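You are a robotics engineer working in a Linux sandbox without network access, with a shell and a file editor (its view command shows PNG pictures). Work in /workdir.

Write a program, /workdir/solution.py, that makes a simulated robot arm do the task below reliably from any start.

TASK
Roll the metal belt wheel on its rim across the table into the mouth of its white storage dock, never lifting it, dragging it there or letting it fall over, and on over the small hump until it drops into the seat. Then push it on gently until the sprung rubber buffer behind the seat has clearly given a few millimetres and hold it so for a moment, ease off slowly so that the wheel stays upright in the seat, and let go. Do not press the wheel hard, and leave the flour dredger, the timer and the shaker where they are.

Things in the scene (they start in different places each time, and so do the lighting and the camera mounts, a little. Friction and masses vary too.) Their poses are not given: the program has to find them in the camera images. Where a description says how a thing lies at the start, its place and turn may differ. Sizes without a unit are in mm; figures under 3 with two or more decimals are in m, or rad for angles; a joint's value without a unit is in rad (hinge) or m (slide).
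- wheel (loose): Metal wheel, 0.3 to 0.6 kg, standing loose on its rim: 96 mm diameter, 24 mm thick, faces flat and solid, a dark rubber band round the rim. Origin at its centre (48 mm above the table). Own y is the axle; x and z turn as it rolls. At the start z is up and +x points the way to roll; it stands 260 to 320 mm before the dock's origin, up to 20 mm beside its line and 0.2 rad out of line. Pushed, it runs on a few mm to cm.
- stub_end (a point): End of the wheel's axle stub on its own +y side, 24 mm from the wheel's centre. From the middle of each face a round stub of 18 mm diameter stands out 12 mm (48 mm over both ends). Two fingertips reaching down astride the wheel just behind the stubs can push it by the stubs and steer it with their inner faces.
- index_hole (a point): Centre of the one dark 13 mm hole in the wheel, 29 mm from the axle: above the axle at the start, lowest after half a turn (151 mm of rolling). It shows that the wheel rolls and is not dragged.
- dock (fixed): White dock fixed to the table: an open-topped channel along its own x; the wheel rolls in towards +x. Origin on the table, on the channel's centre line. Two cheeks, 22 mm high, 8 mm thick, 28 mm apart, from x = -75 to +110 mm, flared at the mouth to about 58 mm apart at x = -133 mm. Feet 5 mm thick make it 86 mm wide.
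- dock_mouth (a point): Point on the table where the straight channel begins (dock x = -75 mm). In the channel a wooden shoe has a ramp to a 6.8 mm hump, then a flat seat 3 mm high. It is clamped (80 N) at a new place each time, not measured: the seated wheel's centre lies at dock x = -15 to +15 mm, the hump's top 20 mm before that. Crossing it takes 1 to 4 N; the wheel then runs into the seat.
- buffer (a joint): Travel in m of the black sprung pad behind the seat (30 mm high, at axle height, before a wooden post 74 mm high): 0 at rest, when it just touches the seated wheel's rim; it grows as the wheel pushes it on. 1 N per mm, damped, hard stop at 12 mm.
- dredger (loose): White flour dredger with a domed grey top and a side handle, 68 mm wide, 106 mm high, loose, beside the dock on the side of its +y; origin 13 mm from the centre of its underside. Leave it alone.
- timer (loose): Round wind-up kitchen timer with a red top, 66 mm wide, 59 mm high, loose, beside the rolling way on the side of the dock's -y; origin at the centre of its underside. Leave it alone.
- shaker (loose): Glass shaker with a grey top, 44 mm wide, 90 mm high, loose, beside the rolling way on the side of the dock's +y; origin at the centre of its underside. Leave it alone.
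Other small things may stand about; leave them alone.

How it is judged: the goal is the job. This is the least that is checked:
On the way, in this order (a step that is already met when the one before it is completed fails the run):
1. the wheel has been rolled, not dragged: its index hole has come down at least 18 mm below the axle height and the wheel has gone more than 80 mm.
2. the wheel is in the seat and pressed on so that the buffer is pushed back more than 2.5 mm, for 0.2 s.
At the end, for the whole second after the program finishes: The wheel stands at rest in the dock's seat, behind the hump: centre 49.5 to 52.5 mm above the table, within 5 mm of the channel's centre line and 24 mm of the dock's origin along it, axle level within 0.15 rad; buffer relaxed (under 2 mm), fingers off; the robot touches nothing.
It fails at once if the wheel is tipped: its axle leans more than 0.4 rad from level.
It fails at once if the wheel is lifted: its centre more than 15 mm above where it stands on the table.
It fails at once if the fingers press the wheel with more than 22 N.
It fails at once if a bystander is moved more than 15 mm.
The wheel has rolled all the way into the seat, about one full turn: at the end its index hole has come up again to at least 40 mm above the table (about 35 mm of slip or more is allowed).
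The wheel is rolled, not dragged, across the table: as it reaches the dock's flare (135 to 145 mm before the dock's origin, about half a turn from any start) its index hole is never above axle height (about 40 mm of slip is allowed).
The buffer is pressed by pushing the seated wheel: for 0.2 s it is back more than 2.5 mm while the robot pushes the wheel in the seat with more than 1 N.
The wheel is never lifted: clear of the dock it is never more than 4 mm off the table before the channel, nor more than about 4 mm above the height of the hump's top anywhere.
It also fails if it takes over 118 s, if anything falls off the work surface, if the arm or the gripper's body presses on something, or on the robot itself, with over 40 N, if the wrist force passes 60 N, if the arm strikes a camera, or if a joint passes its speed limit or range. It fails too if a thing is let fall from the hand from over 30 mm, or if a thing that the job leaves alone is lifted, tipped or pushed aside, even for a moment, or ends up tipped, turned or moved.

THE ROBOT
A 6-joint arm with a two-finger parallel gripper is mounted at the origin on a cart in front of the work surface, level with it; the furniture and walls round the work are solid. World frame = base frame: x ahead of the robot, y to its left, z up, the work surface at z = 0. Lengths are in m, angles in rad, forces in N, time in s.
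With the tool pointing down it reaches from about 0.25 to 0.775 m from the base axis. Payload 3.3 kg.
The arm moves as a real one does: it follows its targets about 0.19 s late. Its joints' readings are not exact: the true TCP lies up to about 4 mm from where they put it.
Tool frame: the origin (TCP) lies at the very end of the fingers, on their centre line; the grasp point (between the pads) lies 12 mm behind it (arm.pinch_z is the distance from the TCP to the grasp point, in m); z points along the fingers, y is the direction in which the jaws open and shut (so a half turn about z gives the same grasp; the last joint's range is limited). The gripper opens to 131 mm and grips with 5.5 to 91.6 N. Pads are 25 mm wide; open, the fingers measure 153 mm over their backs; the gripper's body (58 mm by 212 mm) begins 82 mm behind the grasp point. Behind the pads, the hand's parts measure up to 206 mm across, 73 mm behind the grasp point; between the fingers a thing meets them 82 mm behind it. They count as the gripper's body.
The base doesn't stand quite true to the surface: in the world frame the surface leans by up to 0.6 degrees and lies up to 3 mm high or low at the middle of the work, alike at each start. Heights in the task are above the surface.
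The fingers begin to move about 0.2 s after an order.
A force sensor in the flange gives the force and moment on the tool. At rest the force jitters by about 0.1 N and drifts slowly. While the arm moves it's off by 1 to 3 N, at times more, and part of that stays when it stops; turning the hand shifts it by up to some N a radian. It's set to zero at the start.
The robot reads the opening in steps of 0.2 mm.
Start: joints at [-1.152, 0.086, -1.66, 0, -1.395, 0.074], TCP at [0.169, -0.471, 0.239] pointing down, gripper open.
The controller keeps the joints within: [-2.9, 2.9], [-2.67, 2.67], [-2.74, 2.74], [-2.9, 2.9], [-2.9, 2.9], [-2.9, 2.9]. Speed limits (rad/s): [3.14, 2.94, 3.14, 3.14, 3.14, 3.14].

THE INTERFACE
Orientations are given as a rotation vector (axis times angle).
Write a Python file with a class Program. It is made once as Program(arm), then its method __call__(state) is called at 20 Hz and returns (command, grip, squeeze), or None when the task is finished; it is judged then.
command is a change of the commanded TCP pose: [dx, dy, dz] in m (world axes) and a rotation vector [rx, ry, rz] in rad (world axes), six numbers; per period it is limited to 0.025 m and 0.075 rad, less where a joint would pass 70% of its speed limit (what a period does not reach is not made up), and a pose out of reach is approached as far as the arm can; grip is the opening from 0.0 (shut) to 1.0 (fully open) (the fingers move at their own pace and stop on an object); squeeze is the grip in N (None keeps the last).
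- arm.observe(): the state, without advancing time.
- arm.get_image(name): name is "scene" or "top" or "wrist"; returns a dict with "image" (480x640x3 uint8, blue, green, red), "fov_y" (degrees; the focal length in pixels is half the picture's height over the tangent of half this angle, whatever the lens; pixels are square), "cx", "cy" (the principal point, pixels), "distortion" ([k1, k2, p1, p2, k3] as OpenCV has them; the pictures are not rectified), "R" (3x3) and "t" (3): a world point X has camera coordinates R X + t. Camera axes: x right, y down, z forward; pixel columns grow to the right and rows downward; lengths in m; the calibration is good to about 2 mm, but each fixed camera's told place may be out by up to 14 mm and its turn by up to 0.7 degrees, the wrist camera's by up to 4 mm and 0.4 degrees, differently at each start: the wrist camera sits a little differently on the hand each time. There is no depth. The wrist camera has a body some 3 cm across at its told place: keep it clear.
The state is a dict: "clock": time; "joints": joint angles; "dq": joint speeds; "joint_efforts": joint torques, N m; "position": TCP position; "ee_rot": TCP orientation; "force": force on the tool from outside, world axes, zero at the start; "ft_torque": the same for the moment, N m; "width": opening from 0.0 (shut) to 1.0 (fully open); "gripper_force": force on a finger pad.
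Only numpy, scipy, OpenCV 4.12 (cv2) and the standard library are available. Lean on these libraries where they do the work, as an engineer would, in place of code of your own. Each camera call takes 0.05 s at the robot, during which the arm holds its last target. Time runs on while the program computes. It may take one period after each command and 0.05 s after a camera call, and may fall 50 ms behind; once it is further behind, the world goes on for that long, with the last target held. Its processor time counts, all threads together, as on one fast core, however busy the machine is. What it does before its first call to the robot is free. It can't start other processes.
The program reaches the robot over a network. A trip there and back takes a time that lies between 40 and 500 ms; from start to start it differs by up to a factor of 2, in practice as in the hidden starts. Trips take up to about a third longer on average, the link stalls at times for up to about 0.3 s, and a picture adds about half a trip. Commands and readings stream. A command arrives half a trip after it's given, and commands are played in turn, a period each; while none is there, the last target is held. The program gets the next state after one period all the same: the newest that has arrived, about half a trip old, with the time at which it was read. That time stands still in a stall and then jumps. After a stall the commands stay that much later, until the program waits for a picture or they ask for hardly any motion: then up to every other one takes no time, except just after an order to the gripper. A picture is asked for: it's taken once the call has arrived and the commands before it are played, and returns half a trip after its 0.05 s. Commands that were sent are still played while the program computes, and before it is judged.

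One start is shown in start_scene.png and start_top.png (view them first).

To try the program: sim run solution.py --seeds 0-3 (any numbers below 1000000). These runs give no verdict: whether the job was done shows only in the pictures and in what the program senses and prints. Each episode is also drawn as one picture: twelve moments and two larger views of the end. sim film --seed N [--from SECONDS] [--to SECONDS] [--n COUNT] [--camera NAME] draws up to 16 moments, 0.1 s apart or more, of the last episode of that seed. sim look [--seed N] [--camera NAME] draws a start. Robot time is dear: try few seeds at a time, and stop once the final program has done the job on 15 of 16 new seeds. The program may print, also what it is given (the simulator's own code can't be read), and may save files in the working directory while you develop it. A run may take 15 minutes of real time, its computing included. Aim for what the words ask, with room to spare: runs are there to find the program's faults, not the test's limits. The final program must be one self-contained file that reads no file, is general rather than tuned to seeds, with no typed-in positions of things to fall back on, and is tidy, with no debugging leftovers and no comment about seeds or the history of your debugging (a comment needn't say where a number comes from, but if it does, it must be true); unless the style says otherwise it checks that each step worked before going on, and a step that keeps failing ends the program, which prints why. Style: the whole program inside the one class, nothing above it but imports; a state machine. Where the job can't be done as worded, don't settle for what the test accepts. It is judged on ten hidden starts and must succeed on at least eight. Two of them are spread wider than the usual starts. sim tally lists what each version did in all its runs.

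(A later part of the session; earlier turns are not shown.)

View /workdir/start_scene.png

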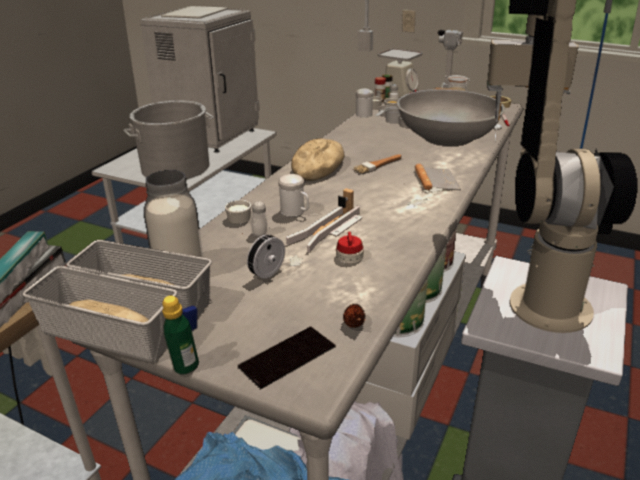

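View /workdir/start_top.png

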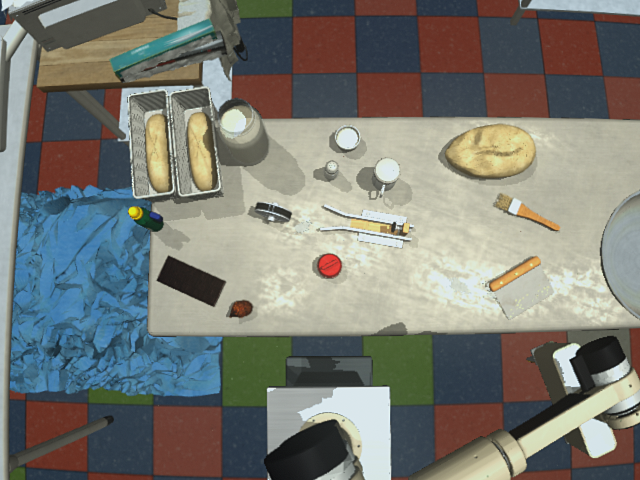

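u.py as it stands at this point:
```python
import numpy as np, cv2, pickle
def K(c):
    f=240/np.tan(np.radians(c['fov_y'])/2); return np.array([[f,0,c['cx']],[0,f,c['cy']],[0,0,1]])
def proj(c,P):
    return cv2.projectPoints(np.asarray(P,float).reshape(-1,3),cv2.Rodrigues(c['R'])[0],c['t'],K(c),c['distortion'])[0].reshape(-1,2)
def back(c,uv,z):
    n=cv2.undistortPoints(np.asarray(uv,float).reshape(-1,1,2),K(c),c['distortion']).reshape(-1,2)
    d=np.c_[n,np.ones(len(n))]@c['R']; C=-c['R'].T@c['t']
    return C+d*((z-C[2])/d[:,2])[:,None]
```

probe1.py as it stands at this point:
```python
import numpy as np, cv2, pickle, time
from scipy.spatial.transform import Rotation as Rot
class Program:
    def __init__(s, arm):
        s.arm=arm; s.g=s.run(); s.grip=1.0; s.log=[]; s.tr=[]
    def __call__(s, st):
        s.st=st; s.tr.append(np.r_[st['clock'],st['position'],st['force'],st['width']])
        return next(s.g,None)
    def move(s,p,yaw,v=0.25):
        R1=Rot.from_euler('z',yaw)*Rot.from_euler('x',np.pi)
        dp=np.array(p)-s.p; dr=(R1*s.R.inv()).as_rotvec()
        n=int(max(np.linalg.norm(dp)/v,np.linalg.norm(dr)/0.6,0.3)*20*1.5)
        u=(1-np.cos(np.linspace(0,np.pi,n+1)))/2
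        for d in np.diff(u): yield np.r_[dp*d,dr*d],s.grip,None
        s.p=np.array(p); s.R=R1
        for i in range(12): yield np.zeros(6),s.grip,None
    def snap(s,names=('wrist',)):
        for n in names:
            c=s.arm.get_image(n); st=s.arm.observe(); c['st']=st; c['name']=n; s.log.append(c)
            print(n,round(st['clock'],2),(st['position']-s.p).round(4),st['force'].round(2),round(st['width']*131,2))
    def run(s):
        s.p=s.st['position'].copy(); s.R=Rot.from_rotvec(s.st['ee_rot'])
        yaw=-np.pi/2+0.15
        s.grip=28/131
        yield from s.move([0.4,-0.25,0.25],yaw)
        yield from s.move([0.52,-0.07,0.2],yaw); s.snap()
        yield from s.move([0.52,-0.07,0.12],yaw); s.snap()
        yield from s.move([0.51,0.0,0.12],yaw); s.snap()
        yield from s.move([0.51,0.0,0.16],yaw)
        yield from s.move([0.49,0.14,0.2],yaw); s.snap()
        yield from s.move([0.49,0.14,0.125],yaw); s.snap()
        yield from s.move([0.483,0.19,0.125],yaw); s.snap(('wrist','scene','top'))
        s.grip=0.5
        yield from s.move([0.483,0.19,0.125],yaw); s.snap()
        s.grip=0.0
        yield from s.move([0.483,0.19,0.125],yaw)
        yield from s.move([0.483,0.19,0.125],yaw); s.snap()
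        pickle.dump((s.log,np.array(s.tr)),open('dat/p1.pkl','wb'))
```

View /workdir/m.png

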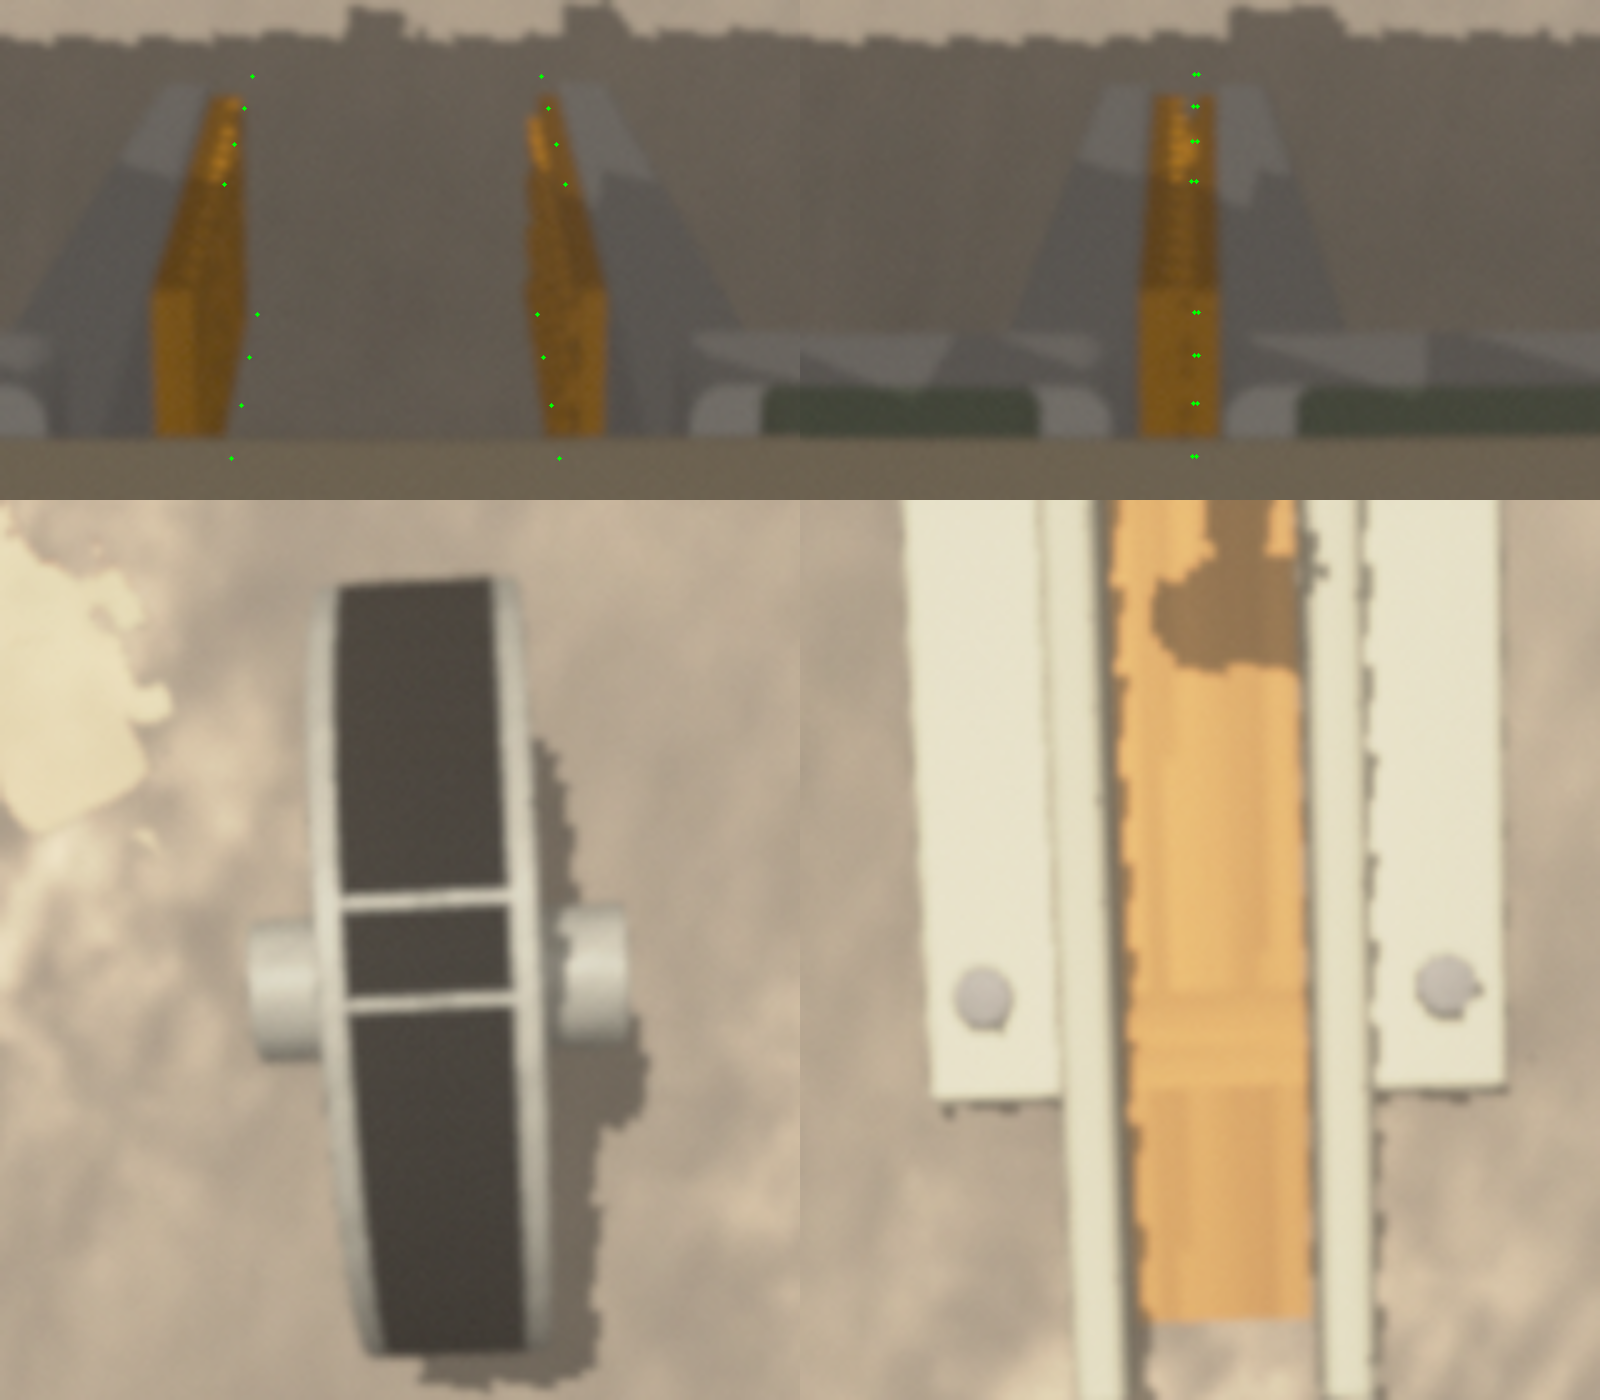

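```bash
cd /workdir; python3 -c "
from u import *
from scipy.spatial.transform import Rotation as Rot
np.set_printoptions(precision=4,suppress=True)
L,tr=pickle.load(open('dat/p1.pkl','rb'))
for c in L:
    if c['name']!='wrist':continue
    st=c['st'];R=Rot.from_rotvec(st['ee_rot']).as_matrix();C=-c['R'].T@c['t']
    print(R.T@(C-st['position']), Rot.from_matrix(R.T@c['R'].T).as_rotvec())
def ortho(c,o,yaw,z,xr,yr,s=.00025):
    xs=np.arange(*xr,s);ys=np.arange(*yr,s)[::-1]
    X,Y=np.meshgrid(xs,ys);P=np.c_[o[0]+X.ravel()*np.cos(yaw)-Y.ravel()*np.sin(yaw),o[1]+X.ravel()*np.sin(yaw)+Y.ravel()*np.cos(yaw),np.full(X.size,z)]
    uv=proj(c,P).reshape(*X.shape,2).astype('f4');im=cv2.remap(c['image'],uv,None,cv2.INTER_CUBIC)
    for x in np.arange(np.ceil(xr[0]*100),xr[1]*100):
        i=int((x/100-xr[0])/s);cv2.line(im,(i,0),(i,12),(255,0,0));cv2.putText(im,str(int(x)),(i-8,25),0,.4,(255,0,0))
    for y in np.arange(np.ceil(yr[0]*100),yr[1]*100):
        i=int((yr[1]-y/100)/s);cv2.line(im,(0,i),(12,i),(255,0,0));cv2.putText(im,str(int(y)),(14,i+4),0,.4,(255,0,0))
    return im
c=L[1]
m=back(c,[[290,181],[340,181]],.022);print(m, np.linalg.norm(m[0]-m[1]))
a=back(c,[[315,181],[311,0]],.022);d=a[1]-a[0];yaw=np.arctan2(d[1],d[0]);o=a[0]+.075*d/np.linalg.norm(d);print(o,yaw)
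cv2.imwrite('m.png',np.vstack([ortho(L[i],o,yaw,z,(-.15,.12),(-.055,.055)) for i,z in((0,.022),(1,.022),(2,.022),(0,.005))]))
print(tr[::4,[0,1,2,3,4,5,6,7]][:60])
"
```

View /workdir/m.png

```text
[ 0.0692  0.0014 -0.1827] [-0.1791 -0.1804  1.5634]
[ 0.069   0.001  -0.1833] [-0.1779 -0.1812  1.563 ]
[ 0.0693  0.0012 -0.1823] [-0.1795 -0.1802  1.5636]
[ 0.0693  0.0012 -0.1825] [-0.1792 -0.1803  1.5635]
[ 0.069   0.0011 -0.1828] [-0.179  -0.1806  1.5631]
[ 0.0692  0.0012 -0.1824] [-0.1791 -0.1805  1.5634]
[ 0.069   0.0012 -0.1825] [-0.1792 -0.1804  1.5631]
[ 0.069   0.0012 -0.1825] [-0.1792 -0.1804  1.5631]
[[ 0.5483 -0.1107  0.022 ]
 [ 0.5129 -0.1161  0.022 ]] 0.03582060667140048
[ 0.5433 -0.1873  0.022 ] -1.4009854779891497
[[ 0.      0.1689 -0.4703  0.2381  0.      0.      0.      0.9999]
 [ 0.05    0.169  -0.4704  0.2381 -0.015   0.0073  0.1332  0.9999]
 [ 0.275   0.1689 -0.4703  0.2381 -0.0582 -0.0651 -0.2357  0.9999]
 [ 0.45    0.1724 -0.469   0.2397 -0.8365  0.0116  0.6554  0.8758]
 [ 0.625   0.1832 -0.4582  0.2401 -0.4244  0.3985  0.0564  0.5726]
 [ 0.8417  0.2043 -0.4384  0.2408 -0.9331 -0.6569  0.8753  0.2355]
 [ 1.      0.227  -0.4179  0.242  -0.7968 -0.9952  1.4415  0.2144]
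 [ 1.2667  0.2743 -0.3731  0.2446 -0.2158  0.5506  0.3612  0.2144]
 [ 1.4667  0.3118 -0.3373  0.2466  0.5323  0.7379 -1.0378  0.2144]
 [ 1.65    0.342  -0.3052  0.247  -1.4786  1.7116 -0.9591  0.2144]
 [ 1.8667  0.3724 -0.2755  0.2499 -0.6271  0.3765  2.8853  0.2144]
 [ 2.0583  0.3903 -0.258   0.2506 -1.3727  0.0411 -0.528   0.2144]
 [ 2.275   0.3987 -0.2509  0.2506 -0.0142  0.299   0.2721  0.2144]
 [ 2.45    0.3996 -0.2503  0.2504 -0.9848  0.3421 -0.2068  0.2144]
 [ 2.6667  0.3999 -0.2503  0.2504 -1.2333  0.3356 -0.3267  0.2144]
 [ 2.825   0.4002 -0.2499  0.2504 -1.3731  0.0256 -0.2893  0.2144]
 [ 3.0667  0.4088 -0.2373  0.2488 -2.3474 -0.8883  0.2075  0.2144]
 [ 3.2667  0.4286 -0.2093  0.241  -1.5305 -0.5251 -0.4654  0.2144]
 [ 3.4667  0.4528 -0.1696  0.228  -0.8626 -0.201   0.0365  0.2144]
 [ 3.675   0.4807 -0.1265  0.2152 -1.5226  0.0781 -1.8369  0.2144]
 [ 3.8667  0.5021 -0.0937  0.2059 -1.2358  0.3662 -1.0258  0.2144]
 [ 4.0667  0.5158 -0.075   0.2011 -0.0306  1.4623 -0.382   0.2144]
 [ 4.275   0.5191 -0.0711  0.2006 -0.717  -0.2703 -0.2389  0.2144]
 [ 4.95    0.52   -0.0703  0.2004 -1.3228 -0.5483 -0.124   0.2144]
 [ 5.1417  0.5206 -0.0703  0.2003 -1.0859 -0.2363  0.9164  0.2144]
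 [ 5.3333  0.5236 -0.0705  0.1877 -1.5761 -0.6492  1.9366  0.2144]
 [ 5.525   0.5218 -0.0704  0.146   0.2833 -0.1612  0.3799  0.2144]
 [ 5.7333  0.5202 -0.0702  0.1235 -1.0082  0.4668  0.0634  0.2144]
 [ 6.4417  0.5201 -0.0702  0.1205 -1.6392  0.2025  0.1301  0.2144]
 [ 6.6333  0.5201 -0.0702  0.1205 -1.4115  0.219   0.1565  0.2144]
 [ 6.8417  0.5191 -0.0654  0.119  -0.3654 -0.762  -1.6438  0.2144]
 [ 7.05    0.5137 -0.031   0.1177  0.705  -0.1496 -0.9046  0.2144]
 [ 7.2333  0.5103 -0.0057  0.1187 -0.6614  0.0461 -0.7175  0.2144]
 [ 7.975   0.5101 -0.0003  0.1204 -0.3767 -0.7292  0.3463  0.2144]
 [ 8.2     0.5101 -0.0003  0.1204 -0.3531 -0.5111  0.4292  0.2144]
 [ 8.3917  0.5099 -0.0003  0.122  -0.2846 -0.4479 -0.566   0.2144]
 [ 8.5833  0.5091 -0.0003  0.1405 -0.5847  0.7932 -0.8381  0.2144]
 [ 8.7917  0.511  -0.0002  0.1585 -0.3149  0.5275  0.187   0.2144]
 [ 8.9833  0.5098 -0.0003  0.1596 -1.092   0.125  -0.3334  0.2144]
 [ 9.1917  0.5099 -0.0003  0.1601 -0.6316 -0.3766  0.0703  0.2144]
 [ 9.4     0.5097  0.0012  0.1605 -1.0428 -0.8136 -1.0918  0.2144]
 [ 9.6     0.5073  0.0175  0.1652 -0.861  -0.6311  0.092   0.2144]
 [ 9.8     0.5022  0.0577  0.1771 -0.5401 -1.7683  2.3548  0.2144]
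 [ 9.975   0.4966  0.0989  0.1891 -1.4688  0.3564 -0.5148  0.2144]
 [10.1917  0.4917  0.1323  0.199  -0.022   1.6511  1.2549  0.2144]
 [10.3417  0.4905  0.1381  0.2008 -0.2029 -0.4923  0.1487  0.2144]
 [11.0333  0.4901  0.1397  0.2007  0.0132 -0.0471  0.0514  0.2144]
 [11.1917  0.4901  0.1397  0.2005 -0.0641 -0.0109  0.0322  0.2144]
 [11.4     0.4923  0.1406  0.1879  0.3188 -0.5197 -0.4469  0.2144]
 [11.6417  0.4901  0.1397  0.1449 -0.7328 -1.2253 -0.2479  0.2144]
 [11.8417  0.4894  0.1395  0.1276 -1.0758 -1.3685  0.5849  0.2144]
 [12.5083  0.4901  0.1398  0.1255 -0.8072 -0.4018  1.151   0.2144]
 [12.7083  0.4901  0.1398  0.1254 -0.6651 -0.3991  1.3127  0.2144]
 [12.925   0.4877  0.1466  0.1242  0.6609 -1.2281  1.2545  0.2144]
 [13.125   0.4848  0.1734  0.124  -0.2179  1.0229  0.9215  0.2144]
 [13.3417  0.4837  0.1888  0.1249  0.0838 -0.1067 -0.0004  0.2144]
 [14.975   0.4829  0.1899  0.1253 -0.2275  0.0478  0.0384  0.2144]
 [15.15    0.4829  0.1899  0.1252 -0.368  -0.0064 -0.2008  0.2144]
 [15.375   0.4829  0.1899  0.1253 -0.333  -0.0229 -0.0814  0.2144]
 [15.5333  0.4829  0.1899  0.1253 -0.297   0.0619 -0.196   0.3653]]
```

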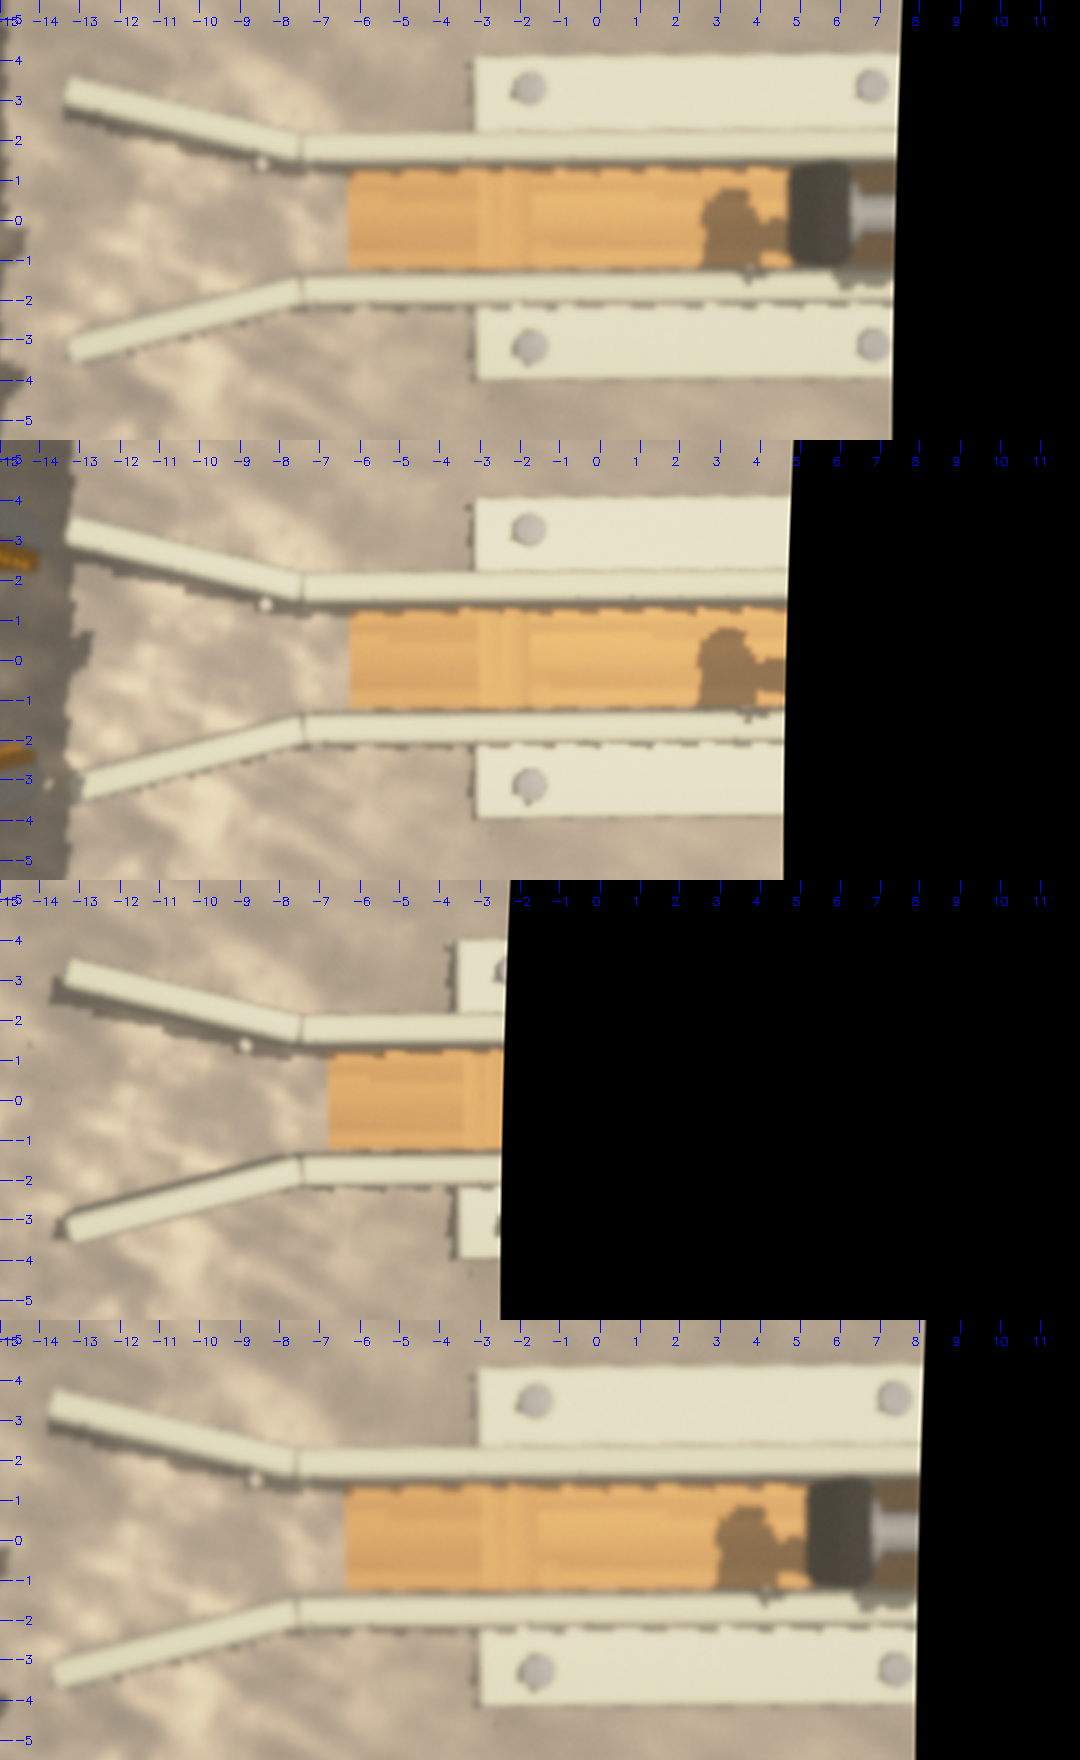

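```bash
cd /workdir; cat > vis.py <<'E'
import cv2
import numpy as np
from scipy.ndimage import map_coordinates
from scipy.optimize import least_squares
from scipy.spatial.transform import Rotation


class Program:
    RADIUS = 0.048
    BAND = 0.0087

    @staticmethod
    def place(pose, points):
        """World coordinates of points given in the frame pose = (x, y, z, yaw, lean)."""
        return Rotation.from_euler("ZX", pose[3:5]).apply(points) + pose[:3]

    @staticmethod
    def local(pose, points):
        return Rotation.from_euler("ZX", pose[3:5]).apply(points - pose[:3], inverse=True)

    @staticmethod
    def project(view, points):
        pixels = (points - view["eye"]) @ view["matrix"].T
        return pixels[..., :2] / pixels[..., 2:]

    @staticmethod
    def line(start, end, bright, count):
        return np.hstack([np.linspace(start, end, count), np.tile(bright, (count, 1))])

    @staticmethod
    def mirrored(*edges):
        edges = np.vstack(edges)
        return np.vstack([edges, edges * [1, -1, 1, 1, -1, 1]])

    def make_view(self, shot):
        focal = 240 / np.tan(np.radians(shot["fov_y"]) / 2)
        lens = np.array([[focal, 0, shot["cx"]], [0, focal, shot["cy"]], [0, 0, 1]])
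        image = cv2.undistort(shot["image"], lens, np.asarray(shot["distortion"]))
        blue, green, red = cv2.split(np.log(image.astype(np.float32) + 10))
        turn = np.asarray(shot["R"])
        return {"matrix": lens @ turn, "eye": -turn.T @ shot["t"], "white": blue, "light": (blue + green + red) / 3,
                "orange": red - blue, "red": red - green, "image": image}

    def dock_edges(self, pose=None, view=None):
        return self.mirrored(
            self.line((-0.128, 0.0280, 0.022), (-0.079, 0.0150, 0.022), (0.26, 0.97, 0), 12),
            self.line((-0.126, 0.0358, 0.022), (-0.079, 0.0232, 0.022), (-0.26, -0.97, 0), 12),
            self.line((-0.070, 0.014, 0.022), (0.025, 0.014, 0.022), (0, 1, 0), 16),
            self.line((-0.070, 0.022, 0.022), (-0.040, 0.022, 0.022), (0, -1, 0), 6),
            self.line((-0.026, 0.043, 0.005), (0.080, 0.043, 0.005), (0, -1, 0), 16),
            self.line((-0.030, 0.027, 0.005), (-0.030, 0.040, 0.005), (1, 0, 0), 5))

    def wheel_edges(self, pose, view):
        eye = self.local(pose, view["eye"])
        middle = np.arctan2(eye[0], eye[2])
        half = np.arccos(self.RADIUS / np.hypot(eye[0], eye[2]))
        angle = middle + np.linspace(-1, 1, 36) * (half - 0.25)
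        rim = np.zeros((len(angle), 6))
        rim[:, 0], rim[:, 1], rim[:, 2], rim[:, 4] = self.RADIUS * np.sin(angle), self.BAND, self.RADIUS * np.cos(angle), 1
        ends = []
        for a in (middle - half, middle + half):
            out = np.array([np.sin(a), 0, np.cos(a)])
            ends.append(self.line(self.RADIUS * out + (0, 0.001, 0), self.RADIUS * out + (0, 0.006, 0), out, 4))
        return self.mirrored(rim, *ends)

    def pad_edges(self, pose, view):
        return self.mirrored(
            self.line((0.0125, 0.003, 0.006), (0.0125, 0.003, 0.040), (0, -1, 0), 16),
            self.line((0.0125, 0.0005, 0.0), (0.0125, 0.0015, 0.0), (-1, 0, 0), 3))

    def search(self, view, channel, model, pose, span, step, contrast):
        edges = model(pose, view)
        grid = np.stack(np.meshgrid(*(np.arange(-s, s + 1e-9, step) for s in span[:2]), [0.0]), -1).reshape(-1, 3)
        shifts = (self.place(pose, grid) - pose[:3]).astype(np.float32)
        best = (-np.inf, pose)
        for turn in np.arange(-span[2], span[2] + 1e-9, 0.04):
            turned = pose + [0, 0, 0, turn, 0]
            sides = []
            for side in (step, -step):
                points = self.place(turned, edges[:, :3] + side * edges[:, 3:])
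                pixels = self.project(view, points + shifts[:, None]).astype(np.float32)
                sides.append(cv2.remap(view[channel], pixels, None, cv2.INTER_LINEAR, borderMode=cv2.BORDER_REPLICATE))
            scores = np.clip((sides[0] - sides[1]) / contrast, -1, 1).mean(axis=1)
            if scores.max() > best[0]:
                best = (scores.max(), turned + np.r_[shifts[scores.argmax()], 0, 0])
        return best

    def fit(self, view, channel, model, guess, doubt, contrast, reaches=(5, 3, 2)):
        pose = guess
        for reach in reaches:
            edges = model(pose, view)
            pixels = self.project(view, self.place(pose, edges[:, :3]))
            normals = self.project(view, self.place(pose, edges[:, :3] + 0.001 * edges[:, 3:])) - pixels
            normals /= np.linalg.norm(normals, axis=1, keepdims=True)
            seen = np.all((pixels > 4) & (pixels < (636, view.get("rows", 325))), axis=1)
            offsets = np.arange(-reach - 1, reach + 1.1, 0.25)
            probes = pixels[:, None] + offsets[:, None] * normals[:, None]
            profile = np.exp(map_coordinates(view[channel], probes.T[::-1], order=1, mode="nearest").T)
            rise = profile[:, 8:] - profile[:, :-8]
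            peak = rise.max(axis=1, keepdims=True)
            near = np.abs(np.arange(rise.shape[1]) - rise.argmax(axis=1)[:, None]) <= 6
            weight = np.clip(rise - 0.6 * peak, 0, None) * near + 1e-9
            found = seen & (peak[:, 0] > contrast * profile.mean(axis=1))
            target = pixels + normals * (weight @ offsets[4:-4] / weight.sum(axis=1))[:, None]

            def misfit(step):
                error = self.project(view, self.place(guess + step * doubt, edges[found, :3])) - target[found]
                return np.r_[np.sum(error * normals[found], axis=1), 0.5 * step]
            result = least_squares(misfit, (pose - guess) / doubt, loss="soft_l1", f_scale=0.4, max_nfev=12)
            pose = guess + result.x * doubt
        view["dbg"] = (target[found], result.fun[:-5], edges[found])
        return pose, np.sum(np.abs(result.fun[:-5]) < 1.0) / max(seen.sum(), 20)

    def rough(self, view):
        mask = (view["orange"] > 0.42) & (view["red"] < 0.5)
        best = (-np.inf, None, None)
        for contour in cv2.findContours(mask.astype(np.uint8), cv2.RETR_EXTERNAL, cv2.CHAIN_APPROX_SIMPLE)[0]:
            rays = np.c_[contour[:, 0], np.ones(len(contour))] @ np.linalg.inv(view["matrix"]).T
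            outline = (view["eye"] - rays * view["eye"][2] / rays[:, 2:])[:, :2]
            centre, size, angle = cv2.minAreaRect(outline.astype(np.float32))
            if not (0.010 < min(size) < 0.040 and 0.040 < max(size) < 0.190 and 0.25 < np.hypot(*centre) < 0.80):
                continue
            yaw = np.radians(angle + 90 * (size[1] > size[0]))
            for heading in (yaw, yaw + np.pi):
                score, dock = self.search(view, "white", self.dock_edges, np.r_[centre, 0, heading, 0], (0.05, 0.006, 0.12), 0.003, 0.15)
                start = np.r_[self.place(dock, (-0.29, 0, self.RADIUS)), dock[3], 0]
                score2, wheel = self.search(view, "light", self.wheel_edges, start, (0.075, 0.06, 0.36), 0.003, 0.8)
                print('   cand', np.round(centre,3), round(heading,2), round(score,2), round(score2,2))
                if score + score2 > best[0]:
                    best = (score + score2, dock, wheel)
        return best
E
cat > t1.py <<'E'
from u import *
from vis import Program
import time
np.set_printoptions(precision=4,suppress=True)
p=Program()
c=pickle.load(open('dat/p0.pkl','rb'))['top']
out=[]
for i in range(1,9):
    c['image']=cv2.imread(f'pics/look_{i}.png');v=p.make_view(c);t=time.time()
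    s,d,w=p.rough(v);print(i,s,d,w,p.local(d,w[:3]),time.time()-t)
L,tr=pickle.load(open('dat/p1.pkl','rb'))
c['image']=cv2.imread(f'pics/look_1.png');s,d,w=p.rough(p.make_view(c))
for i in (0,1,2):
    v=p.make_view(L[i]);t=time.time();s,q=p.search(v,'white',p.dock_edges,d,(.036,.036,.08),.002,.15)
    print(s,q,p.fit(v,'white',p.dock_edges,q,np.array([.005,.005,.005,.05,1e-6]),.05),time.time()-t)
    T,r,e=v['dbg']
    if i==1: print(np.c_[e[:,:2]*1000,r].round(1).tolist())
for i in (3,4,5,8,9):
    v=p.make_view(L[i]);t=time.time();s,q=p.search(v,'light',p.wheel_edges,w,(.036,.036,.16),.002,.8)
    print(s,q,p.fit(v,'light',p.wheel_edges,q,np.array([.005,.005,.005,.05,.02]),.2),time.time()-t)
    T,r,e=v['dbg']
    if i==5: print(np.c_[e[:,:2]*1000,r].round(1).tolist())
v=p.make_view(L[9]);g=np.r_[L[9]['st']['position'],-np.pi/2+.15,0]
q,s=p.fit(v,'orange',p.pad_edges,g,np.array([.005,.005,1e-6,1e-6,1e-6]),.2,(14,4,2));print(p.local(g,q[:3]),s,v['dbg'][1].round(1))
E
python3 t1.py
```

```text
   cand [-0.045 -0.284] 1.69 0.09 0.23
   cand [-0.045 -0.284] 4.83 0.12 0.3
   cand [-0.051 -0.737] 2.17 0.15 0.42
   cand [-0.051 -0.737] 5.31 0.17 0.07
   cand [-0.041 -0.641] 1.09 0.12 0.03
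   cand [-0.041 -0.641] 4.23 0.15 0.31
   cand [0.085 0.455] 2.18 0.17 0.18
   cand [0.085 0.455] 5.32 0.14 0.1
   cand [0.114 0.568] 1.55 0.34 0.32
   cand [0.114 0.568] 4.69 0.3 0.16
   cand [ 0.098 -0.434] 3.0 0.21 0.15
   cand [ 0.098 -0.434] 6.15 0.14 0.26
   cand [ 0.429 -0.482] 2.07 0.4 0.17
   cand [ 0.429 -0.482] 5.21 0.35 0.18
   cand [ 0.536 -0.17 ] 1.75 0.52 0.21
   cand [ 0.536 -0.17 ] 4.89 0.98 0.99
   cand [ 0.623 -0.465] 2.63 0.2 0.1
   cand [ 0.623 -0.465] 5.77 0.14 0.14
1 1.9654608 [ 0.5332 -0.1691  0.      4.8927  0.    ] [0.4959 0.1189 0.048  4.8927 0.    ] [-0.29   0.015  0.048] 6.360466003417969
   cand [-0.045 -0.699] 1.37 0.1 0.07
   cand [-0.045 -0.699] 4.51 0.13 0.3
   cand [0.056 0.439] 0.03 0.22 0.06
   cand [0.056 0.439] 3.17 0.22 0.45
   cand [-0.004  0.278] 0.22 0.15 0.41
   cand [-0.004  0.278] 3.36 0.22 0.36
   cand [0.099 0.544] 1.55 0.33 0.31
   cand [0.099 0.544] 4.69 0.31 0.33
   cand [ 0.425 -0.487] 2.08 0.36 0.15
   cand [ 0.425 -0.487] 5.22 0.35 0.23
   cand [ 0.494 -0.168] 1.41 0.49 0.14
   cand [ 0.494 -0.168] 4.55 0.87 0.96
   cand [0.59  0.518] 1.55 0.32 0.3
   cand [0.59  0.518] 4.69 0.18 0.23
   cand [ 0.569 -0.562] 1.07 0.21 0.11
   cand [ 0.569 -0.562] 4.21 0.31 0.28
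2 1.8281355 [ 0.4925 -0.157   0.      4.5549  0.    ] [0.5228 0.1106 0.048  4.4749 0.    ] [-0.269 -0.012  0.048] 7.138144016265869
   cand [-0.086  0.434] 1.2 0.11 0.15
   cand [-0.086  0.434] 4.34 0.11 0.08
   cand [0.113 0.543] 1.55 0.32 0.31
   cand [0.113 0.543] 4.69 0.28 0.13
   cand [ 0.442 -0.119] 1.6 0.47 0.2
   cand [ 0.442 -0.119] 4.74 0.93 0.95
   cand [ 0.417 -0.495] 2.07 0.36 0.13
   cand [ 0.417 -0.495] 5.21 0.36 0.25
   cand [0.596 0.512] 0.78 0.25 0.54
   cand [0.596 0.512] 3.93 0.31 0.08
3 1.8845057 [ 0.439  -0.1228  0.      4.7393  0.    ] [0.4313 0.1641 0.048  4.8193 0.    ] [-0.287 -0.     0.048] 3.189377546310425
   cand [-0.105 -0.729] 1.76 0.22 0.32
   cand [-0.105 -0.729] 4.9 0.23 0.15
   cand [-0.074 -0.645] 1.35 0.09 0.29
   cand [-0.074 -0.645] 4.49 0.06 0.12
   cand [0.066 0.548] 1.48 0.31 0.32
   cand [0.066 0.548] 4.62 0.31 0.25
   cand [ 0.067 -0.507] 1.58 0.23 0.52
   cand [ 0.067 -0.507] 4.72 0.22 0.15
   cand [0.212 0.197] 1.55 0.15 0.36
   cand [0.212 0.197] 4.69 0.19 0.29
   cand [ 0.211 -0.586] 2.06 0.17 0.42
   cand [ 0.211 -0.586] 5.2 0.19 0.12
   cand [ 0.393 -0.484] 2.08 0.36 0.16
   cand [ 0.393 -0.484] 5.23 0.35 0.26
   cand [ 0.43  -0.181] 1.41 0.49 0.18
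   cand [ 0.43  -0.181] 4.55 0.92 0.99
   cand [0.561 0.539] 1.09 0.31 0.53
   cand [0.561 0.539] 4.24 0.27 0.25
   cand [ 0.543 -0.561] 1.18 0.19 0.14
   cand [ 0.543 -0.561] 4.32 0.23 0.3
4 1.9132937 [ 0.4281 -0.1724  0.      4.5512  0.    ] [0.4904 0.1173 0.048  4.7112 0.    ] [-0.296  0.015  0.048] 6.237614870071411
   cand [-0.101 -0.704] 1.55 0.12 0.05
   cand [-0.101 -0.704] 4.69 0.1 0.17
   cand [-0.077 -0.736] 1.61 0.09 0.28
   cand [-0.077 -0.736] 4.75 0.13 0.23
   cand [-0.085 -0.643] 2.84 0.1 0.34
   cand [-0.085 -0.643] 5.98 0.09 0.06
   cand [-0.049  0.38 ] 0.93 0.04 0.1
   cand [-0.049  0.38 ] 4.07 0.05 0.16
   cand [-0.052 -0.729] 2.11 0.14 0.63
   cand [-0.052 -0.729] 5.25 0.19 0.09
   cand [ 0.077 -0.511] 1.55 0.22 0.67
   cand [ 0.077 -0.511] 4.69 0.18 0.19
   cand [ 0.16  -0.542] 0.63 0.1 0.14
   cand [ 0.16  -0.542] 3.77 0.08 0.14
   cand [ 0.227 -0.473] 2.17 0.15 0.15
   cand [ 0.227 -0.473] 5.31 0.18 0.23
   cand [ 0.2   -0.441] 3.14 0.18 0.13
   cand [ 0.2   -0.441] 6.28 0.25 0.37
   cand [ 0.239 -0.552] 1.55 0.27 0.42
   cand [ 0.239 -0.552] 4.69 0.2 0.33
   cand [ 0.423 -0.091] 1.48 0.49 0.19
   cand [ 0.423 -0.091] 4.62 0.93 0.9
   cand [ 0.408 -0.481] 2.07 0.36 0.14
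   cand [ 0.408 -0.481] 5.21 0.35 0.3
   cand [0.584 0.515] 0.78 0.25 0.44
   cand [0.584 0.515] 3.92 0.33 0.1
   cand [ 0.548 -0.555] 1.06 0.2 0.13
   cand [ 0.548 -0.555] 4.2 0.32 0.33
5 1.8246453 [ 0.4194 -0.0979  0.      4.6194  0.    ] [0.4461 0.1879 0.048  4.4594 0.    ] [-0.287  0.     0.048] 8.244693040847778
   cand [-0.073 -0.686] 1.71 0.14 0.32
   cand [-0.073 -0.686] 4.85 0.16 0.16
   cand [ 0.021 -0.385] 2.12 0.2 0.52
   cand [ 0.021 -0.385] 5.27 0.15 0.19
   cand [ 0.074 -0.51 ] 2.08 0.03 0.52
   cand [ 0.074 -0.51 ] 5.22 0.07 0.13
   cand [ 0.095 -0.436] 3.08 0.18 0.12
   cand [ 0.095 -0.436] 6.22 0.14 0.28
   cand [0.13  0.564] 1.52 0.32 0.34
   cand [0.13  0.564] 4.67 0.26 0.19
   cand [0.157 0.265] 1.24 0.17 0.29
   cand [0.157 0.265] 4.38 0.14 0.27
   cand [0.349 0.24 ] 1.55 0.21 0.27
   cand [0.349 0.24 ] 4.69 0.21 0.22
   cand [ 0.405 -0.478] 2.03 0.37 0.13
   cand [ 0.405 -0.478] 5.17 0.35 0.19
   cand [ 0.514 -0.152] 1.48 0.43 0.29
   cand [ 0.514 -0.152] 4.62 0.92 0.81
   cand [ 0.55  -0.561] 1.14 0.17 0.12
   cand [ 0.55  -0.561] 4.28 0.16 0.23
6 1.7236432 [ 0.5125 -0.1316  0.      4.6188  0.    ] [0.5471 0.1414 0.048  4.6988 0.    ] [-0.275  0.009  0.048] 6.321369886398315
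   cand [-0.091  0.365] 1.72 0.15 0.51
   cand [-0.091  0.365] 4.86 0.08 0.03
   cand [ 0.1   -0.492] 1.55 0.21 0.47
   cand [ 0.1   -0.492] 4.69 0.2 0.14
   cand [0.109 0.592] 1.55 0.32 0.34
   cand [0.109 0.592] 4.69 0.3 0.21
   cand [ 0.423 -0.468] 2.07 0.38 0.17
   cand [ 0.423 -0.468] 5.21 0.36 0.27
   cand [ 0.522 -0.013] 1.46 0.47 0.05
   cand [ 0.522 -0.013] 4.6 0.98 0.99
   cand [ 0.567 -0.545] 1.06 0.22 0.13
   cand [ 0.567 -0.545] 4.2 0.34 0.34
7 1.9776194 [ 0.5189 -0.0136  0.      4.5975  0.    ] [0.5318 0.2557 0.048  4.7175 0.    ] [-0.269 -0.018  0.048] 3.8017544746398926
   cand [ 0.059 -0.409] 1.51 0.23 0.37
   cand [ 0.059 -0.409] 4.65 0.21 0.38
   cand [ 0.233 -0.548] 1.58 0.21 0.39
   cand [ 0.233 -0.548] 4.72 0.26 0.32
   cand [ 0.409 -0.479] 2.08 0.35 0.14
   cand [ 0.409 -0.479] 5.22 0.34 0.34
   cand [ 0.442 -0.244] 1.7 0.43 0.19
   cand [ 0.442 -0.244] 4.84 0.86 0.99
   cand [0.579 0.528] 0.79 0.26 0.52
   cand [0.579 0.528] 3.93 0.26 0.08
   cand [ 0.551 -0.551] 1.07 0.21 0.13
   cand [ 0.551 -0.551] 4.21 0.32 0.31
8 1.859359 [ 0.4399 -0.2269  0.      4.8395  0.    ] [0.4035 0.0578 0.048  4.6395 0.    ] [-0.287  0.     0.048] 5.1121745109558105
   cand [-0.045 -0.284] 1.69 0.09 0.23
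   cand [-0.045 -0.284] 4.83 0.12 0.3
   cand [-0.051 -0.737] 2.17 0.15 0.42
   cand [-0.051 -0.737] 5.31 0.17 0.07
   cand [-0.041 -0.641] 1.09 0.12 0.03
   cand [-0.041 -0.641] 4.23 0.15 0.31
   cand [0.085 0.455] 2.18 0.17 0.18
   cand [0.085 0.455] 5.32 0.14 0.1
   cand [0.114 0.568] 1.55 0.34 0.32
   cand [0.114 0.568] 4.69 0.3 0.16
   cand [ 0.098 -0.434] 3.0 0.21 0.15
   cand [ 0.098 -0.434] 6.15 0.14 0.26
   cand [ 0.429 -0.482] 2.07 0.4 0.17
   cand [ 0.429 -0.482] 5.21 0.35 0.18
   cand [ 0.536 -0.17 ] 1.75 0.52 0.21
   cand [ 0.536 -0.17 ] 4.89 0.98 0.99
   cand [ 0.623 -0.465] 2.63 0.2 0.1
   cand [ 0.623 -0.465] 5.77 0.14 0.14
0.9444126 [ 0.5443 -0.1853  0.      4.8927  0.    ] (array([ 0.5443, -0.1876, -0.0094,  4.8919,  0.    ]), np.float64(0.7099236641221374)) 0.10517692565917969
0.90855336 [ 0.5446 -0.1873  0.      4.8927  0.    ] (array([ 0.5445, -0.1878, -0.0075,  4.8922,  0.    ]), np.float64(0.6290322580645161)) 0.23430705070495605
[[-128.0, 28.0, -0.3], [-123.5, 26.8, -0.0], [-119.1, 25.6, -0.1], [-114.6, 24.5, -0.3], [-110.2, 23.3, -0.6], [-105.7, 22.1, -0.7], [-101.3, 20.9, -0.5], [-96.8, 19.7, -0.5], [-92.4, 18.5, -0.4], [-87.9, 17.4, -0.7], [-83.5, 16.2, -1.0], [-79.0, 15.0, -0.6], [-126.0, 35.8, -1.3], [-121.7, 34.7, -1.3], [-117.5, 33.5, -1.3], [-113.2, 32.4, -1.3], [-108.9, 31.2, -1.5], [-104.6, 30.1, -1.4], [-100.4, 28.9, -1.5], [-96.1, 27.8, -1.3], [-91.8, 26.6, -1.2], [-87.5, 25.5, -1.4], [-83.3, 24.3, -1.6], [-79.0, 23.2, -1.6], [-70.0, 14.0, -1.1], [-63.7, 14.0, -1.0], [-57.3, 14.0, -1.0], [-51.0, 14.0, -0.9], [-44.7, 14.0, -0.9], [-38.3, 14.0, -0.8], [-32.0, 14.0, -0.9], [-25.7, 14.0, -0.7], [-19.3, 14.0, -0.8], [-13.0, 14.0, -0.8], [-6.7, 14.0, -0.7], [-0.3, 14.0, -0.8], [6.0, 14.0, -0.7], [12.3, 14.0, -0.9], [18.7, 14.0, -0.8], [25.0, 14.0, -0.7], [-70.0, 22.0, -1.3], [-64.0, 22.0, -0.8], [-58.0, 22.0, -1.1], [-52.0, 22.0, -0.7], [-46.0, 22.0, -1.0], [-40.0, 22.0, -0.8], [-26.0, 43.0, 0.0], [-18.9, 43.0, 0.4], [-11.9, 43.0, -0.1],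 [-4.8, 43.0, 0.1], [2.3, 43.0, 0.1], [9.3, 43.0, -0.2], [16.4, 43.0, 0.2], [23.5, 43.0, -0.0], [30.5, 43.0, -0.1], [37.6, 43.0, 0.1], [44.7, 43.0, -0.2], [-30.0, 27.0, -0.3], [-30.0, 30.2, -0.1], [-30.0, 33.5, -0.2], [-30.0, 36.8, -0.3], [-30.0, 40.0, -0.3], [-128.0, -28.0, -0.2], [-123.5, -26.8, -0.3], [-119.1, -25.6, -0.5], [-114.6, -24.5, -0.2], [-110.2, -23.3, -0.6], [-105.7, -22.1, -0.6], [-101.3, -20.9, -0.7], [-96.8, -19.7, -1.0], [-92.4, -18.5, -1.2], [-87.9, -17.4, -1.1], [-83.5, -16.2, -0.8], [-79.0, -15.0, -0.9], [-126.0, -35.8, -1.8], [-121.7, -34.7, -1.8], [-117.5, -33.5, -1.8], [-113.2, -32.4, -1.9], [-108.9, -31.2, -1.9], [-104.6, -30.1, -1.7], [-100.4, -28.9, -1.7], [-96.1, -27.8, -1.7], [-91.8, -26.6, -1.6], [-87.5, -25.5, -1.5], [-83.3, -24.3, -1.6], [-79.0, -23.2, -1.5], [-70.0, -14.0, -1.4], [-63.7, -14.0, -1.2], [-57.3, -14.0, -1.0], [-51.0, -14.0, -1.2], [-44.7, -14.0, -1.0], [-38.3, -14.0, -1.2], [-32.0, -14.0, -1.0], [-25.7, -14.0, -1.1], [-19.3, -14.0, -1.1], [-13.0, -14.0, -1.4], [-6.7, -14.0, -1.2], [-0.3, -14.0, -1.4], [6.0, -14.0, -1.1], [12.3, -14.0, -1.3], [18.7, -14.0, -1.2], [25.0, -14.0, -1.2], [-70.0, -22.0, -1.2], [-64.0, -22.0, -0.8], [-58.0, -22.0, -1.3], [-52.0, -22.0, -0.7], [-46.0, -22.0, -0.9], [-40.0, -22.0, -0.6], [-26.0, -43.0, 0.1], [-18.9, -43.0, 0.1], [-11.9, -43.0, -0.1], [-4.8, -43.0, -0.1], [2.3, -43.0, -0.1], [9.3, -43.0, -0.0], [16.4, -43.0, -0.1], [23.5, -43.0, -0.2], [30.5, -43.0, -0.1], [37.6, -43.0, -0.1], [44.7, -43.0, 0.0], [-30.0, -27.0, -0.1], [-30.0, -30.2, 0.0], [-30.0, -33.5, 0.3], [-30.0, -36.8, 0.4], [-30.0, -40.0, 0.0]]
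0.8600561 [ 0.5443 -0.1853  0.      4.8927  0.    ] (array([ 0.5446, -0.1913, -0.0149,  4.889 ,  0.    ]), np.float64(0.5294117647058824)) 0.12998533248901367
0.8267982 [0.5047 0.1043 0.048  4.8927 0.    ] (array([0.5038, 0.1045, 0.0454, 4.9085, 0.0067]), np.float64(1.0)) 0.09828519821166992
0.91254324 [0.5047 0.1043 0.048  4.8927 0.    ] (array([0.504 , 0.1043, 0.0454, 4.9084, 0.0066]), np.float64(0.9772727272727273)) 0.08478283882141113
0.82867014 [0.5027 0.1039 0.048  4.8927 0.    ] (array([0.5039, 0.1042, 0.0458, 4.9093, 0.007 ]), np.float64(0.9772727272727273)) 0.11544370651245117
[[-44.9, 8.7, -0.5], [-43.7, 8.7, -0.2], [-42.3, 8.7, -0.2], [-40.8, 8.7, -0.1], [-39.0, 8.7, -0.3], [-37.1, 8.7, -0.2], [-35.1, 8.7, -0.1], [-32.9, 8.7, -0.1], [-30.5, 8.7, -0.0], [-28.1, 8.7, -0.2], [-25.5, 8.7, -0.1], [-22.8, 8.7, -0.2], [-20.0, 8.7, -0.1], [-17.1, 8.7, -0.2], [-14.2, 8.7, -0.1], [-11.2, 8.7, -0.2], [-8.1, 8.7, -0.1], [-1.9, 8.7, -0.1], [1.2, 8.7, -0.3], [4.3, 8.7, -0.3], [7.4, 8.7, -0.2], [10.5, 8.7, -0.3], [13.5, 8.7, -0.3], [16.5, 8.7, -0.2], [19.4, 8.7, -0.4], [22.2, 8.7, -0.2], [24.9, 8.7, -0.4], [27.5, 8.7, -0.4], [30.0, 8.7, -0.3], [32.4, 8.7, -0.3], [34.6, 8.7, -0.4], [36.7, 8.7, -0.2], [38.6, 8.7, -0.3], [40.4, 8.7, -0.2], [42.0, 8.7, -0.2], [-47.7, 1.0, 0.4], [-47.7, 2.7, 0.4], [-47.7, 4.3, 0.1], [-47.7, 6.0, 0.2], [46.4, 1.0, 0.2], [46.4, 2.7, 0.1], [46.4, 4.3, 0.2], [46.4, 6.0, 0.1], [-44.9, -8.7, -0.1], [-43.7, -8.7, -0.1], [-42.3, -8.7, -0.2], [-40.8, -8.7, -0.2], [-39.0, -8.7, -0.2], [-37.1, -8.7, -0.3], [-35.1, -8.7, -0.3], [-32.9, -8.7, -0.2], [-30.5, -8.7, -0.3], [-28.1, -8.7, -0.2], [-25.5, -8.7, -0.1], [-22.8, -8.7, -0.1], [-20.0, -8.7, -0.2], [-17.1, -8.7, -0.3], [-14.2, -8.7, -0.1], [-11.2, -8.7, -0.0], [-8.1, -8.7, -0.2], [-1.9, -8.7, -0.1], [1.2, -8.7, -0.1], [4.3, -8.7, -0.4], [7.4, -8.7, -0.3], [10.5, -8.7, -0.1], [13.5, -8.7, -0.2], [16.5, -8.7, -0.3], [19.4, -8.7, -0.2], [22.2, -8.7, -0.2], [24.9, -8.7, -0.3], [27.5, -8.7, -0.3], [30.0, -8.7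, -0.3], [32.4, -8.7, -0.2], [34.6, -8.7, -0.3], [36.7, -8.7, -0.3], [38.6, -8.7, -0.4], [40.4, -8.7, -0.4], [42.0, -8.7, -0.3], [-47.7, -1.0, 0.2], [-47.7, -2.7, 0.3], [-47.7, -4.3, 0.1], [-47.7, -6.0, 0.2], [46.4, -1.0, 0.3], [46.4, -2.7, 0.3], [46.4, -4.3, 0.3], [46.4, -6.0, 0.2]]
0.8344104 [0.5027 0.1039 0.048  4.8927 0.    ] (array([0.5038, 0.1042, 0.0457, 4.9094, 0.0062]), np.float64(0.9772727272727273)) 0.09426403045654297
0.8346878 [0.5027 0.1039 0.048  4.8927 0.    ] (array([0.5038, 0.1042, 0.0457, 4.9095, 0.0062]), np.float64(0.9772727272727273)) 0.12250518798828125
[-0.0024  0.0011 -0.    ] 0.8421052631578947 [-0.7 -0.8 -0.9 -0.9 -0.8 -0.8 -0.9 -0.8 -0.8 -0.8 -0.9 -0.9 -0.8 -1.
 -1.  -1.1  0.1 -0.1 -0.1 -0.7 -0.9 -1.1 -1.  -1.  -1.  -1.  -0.9 -0.9
 -1.  -0.9 -0.7 -0.7 -0.8 -0.9 -0.8  0.2]
```

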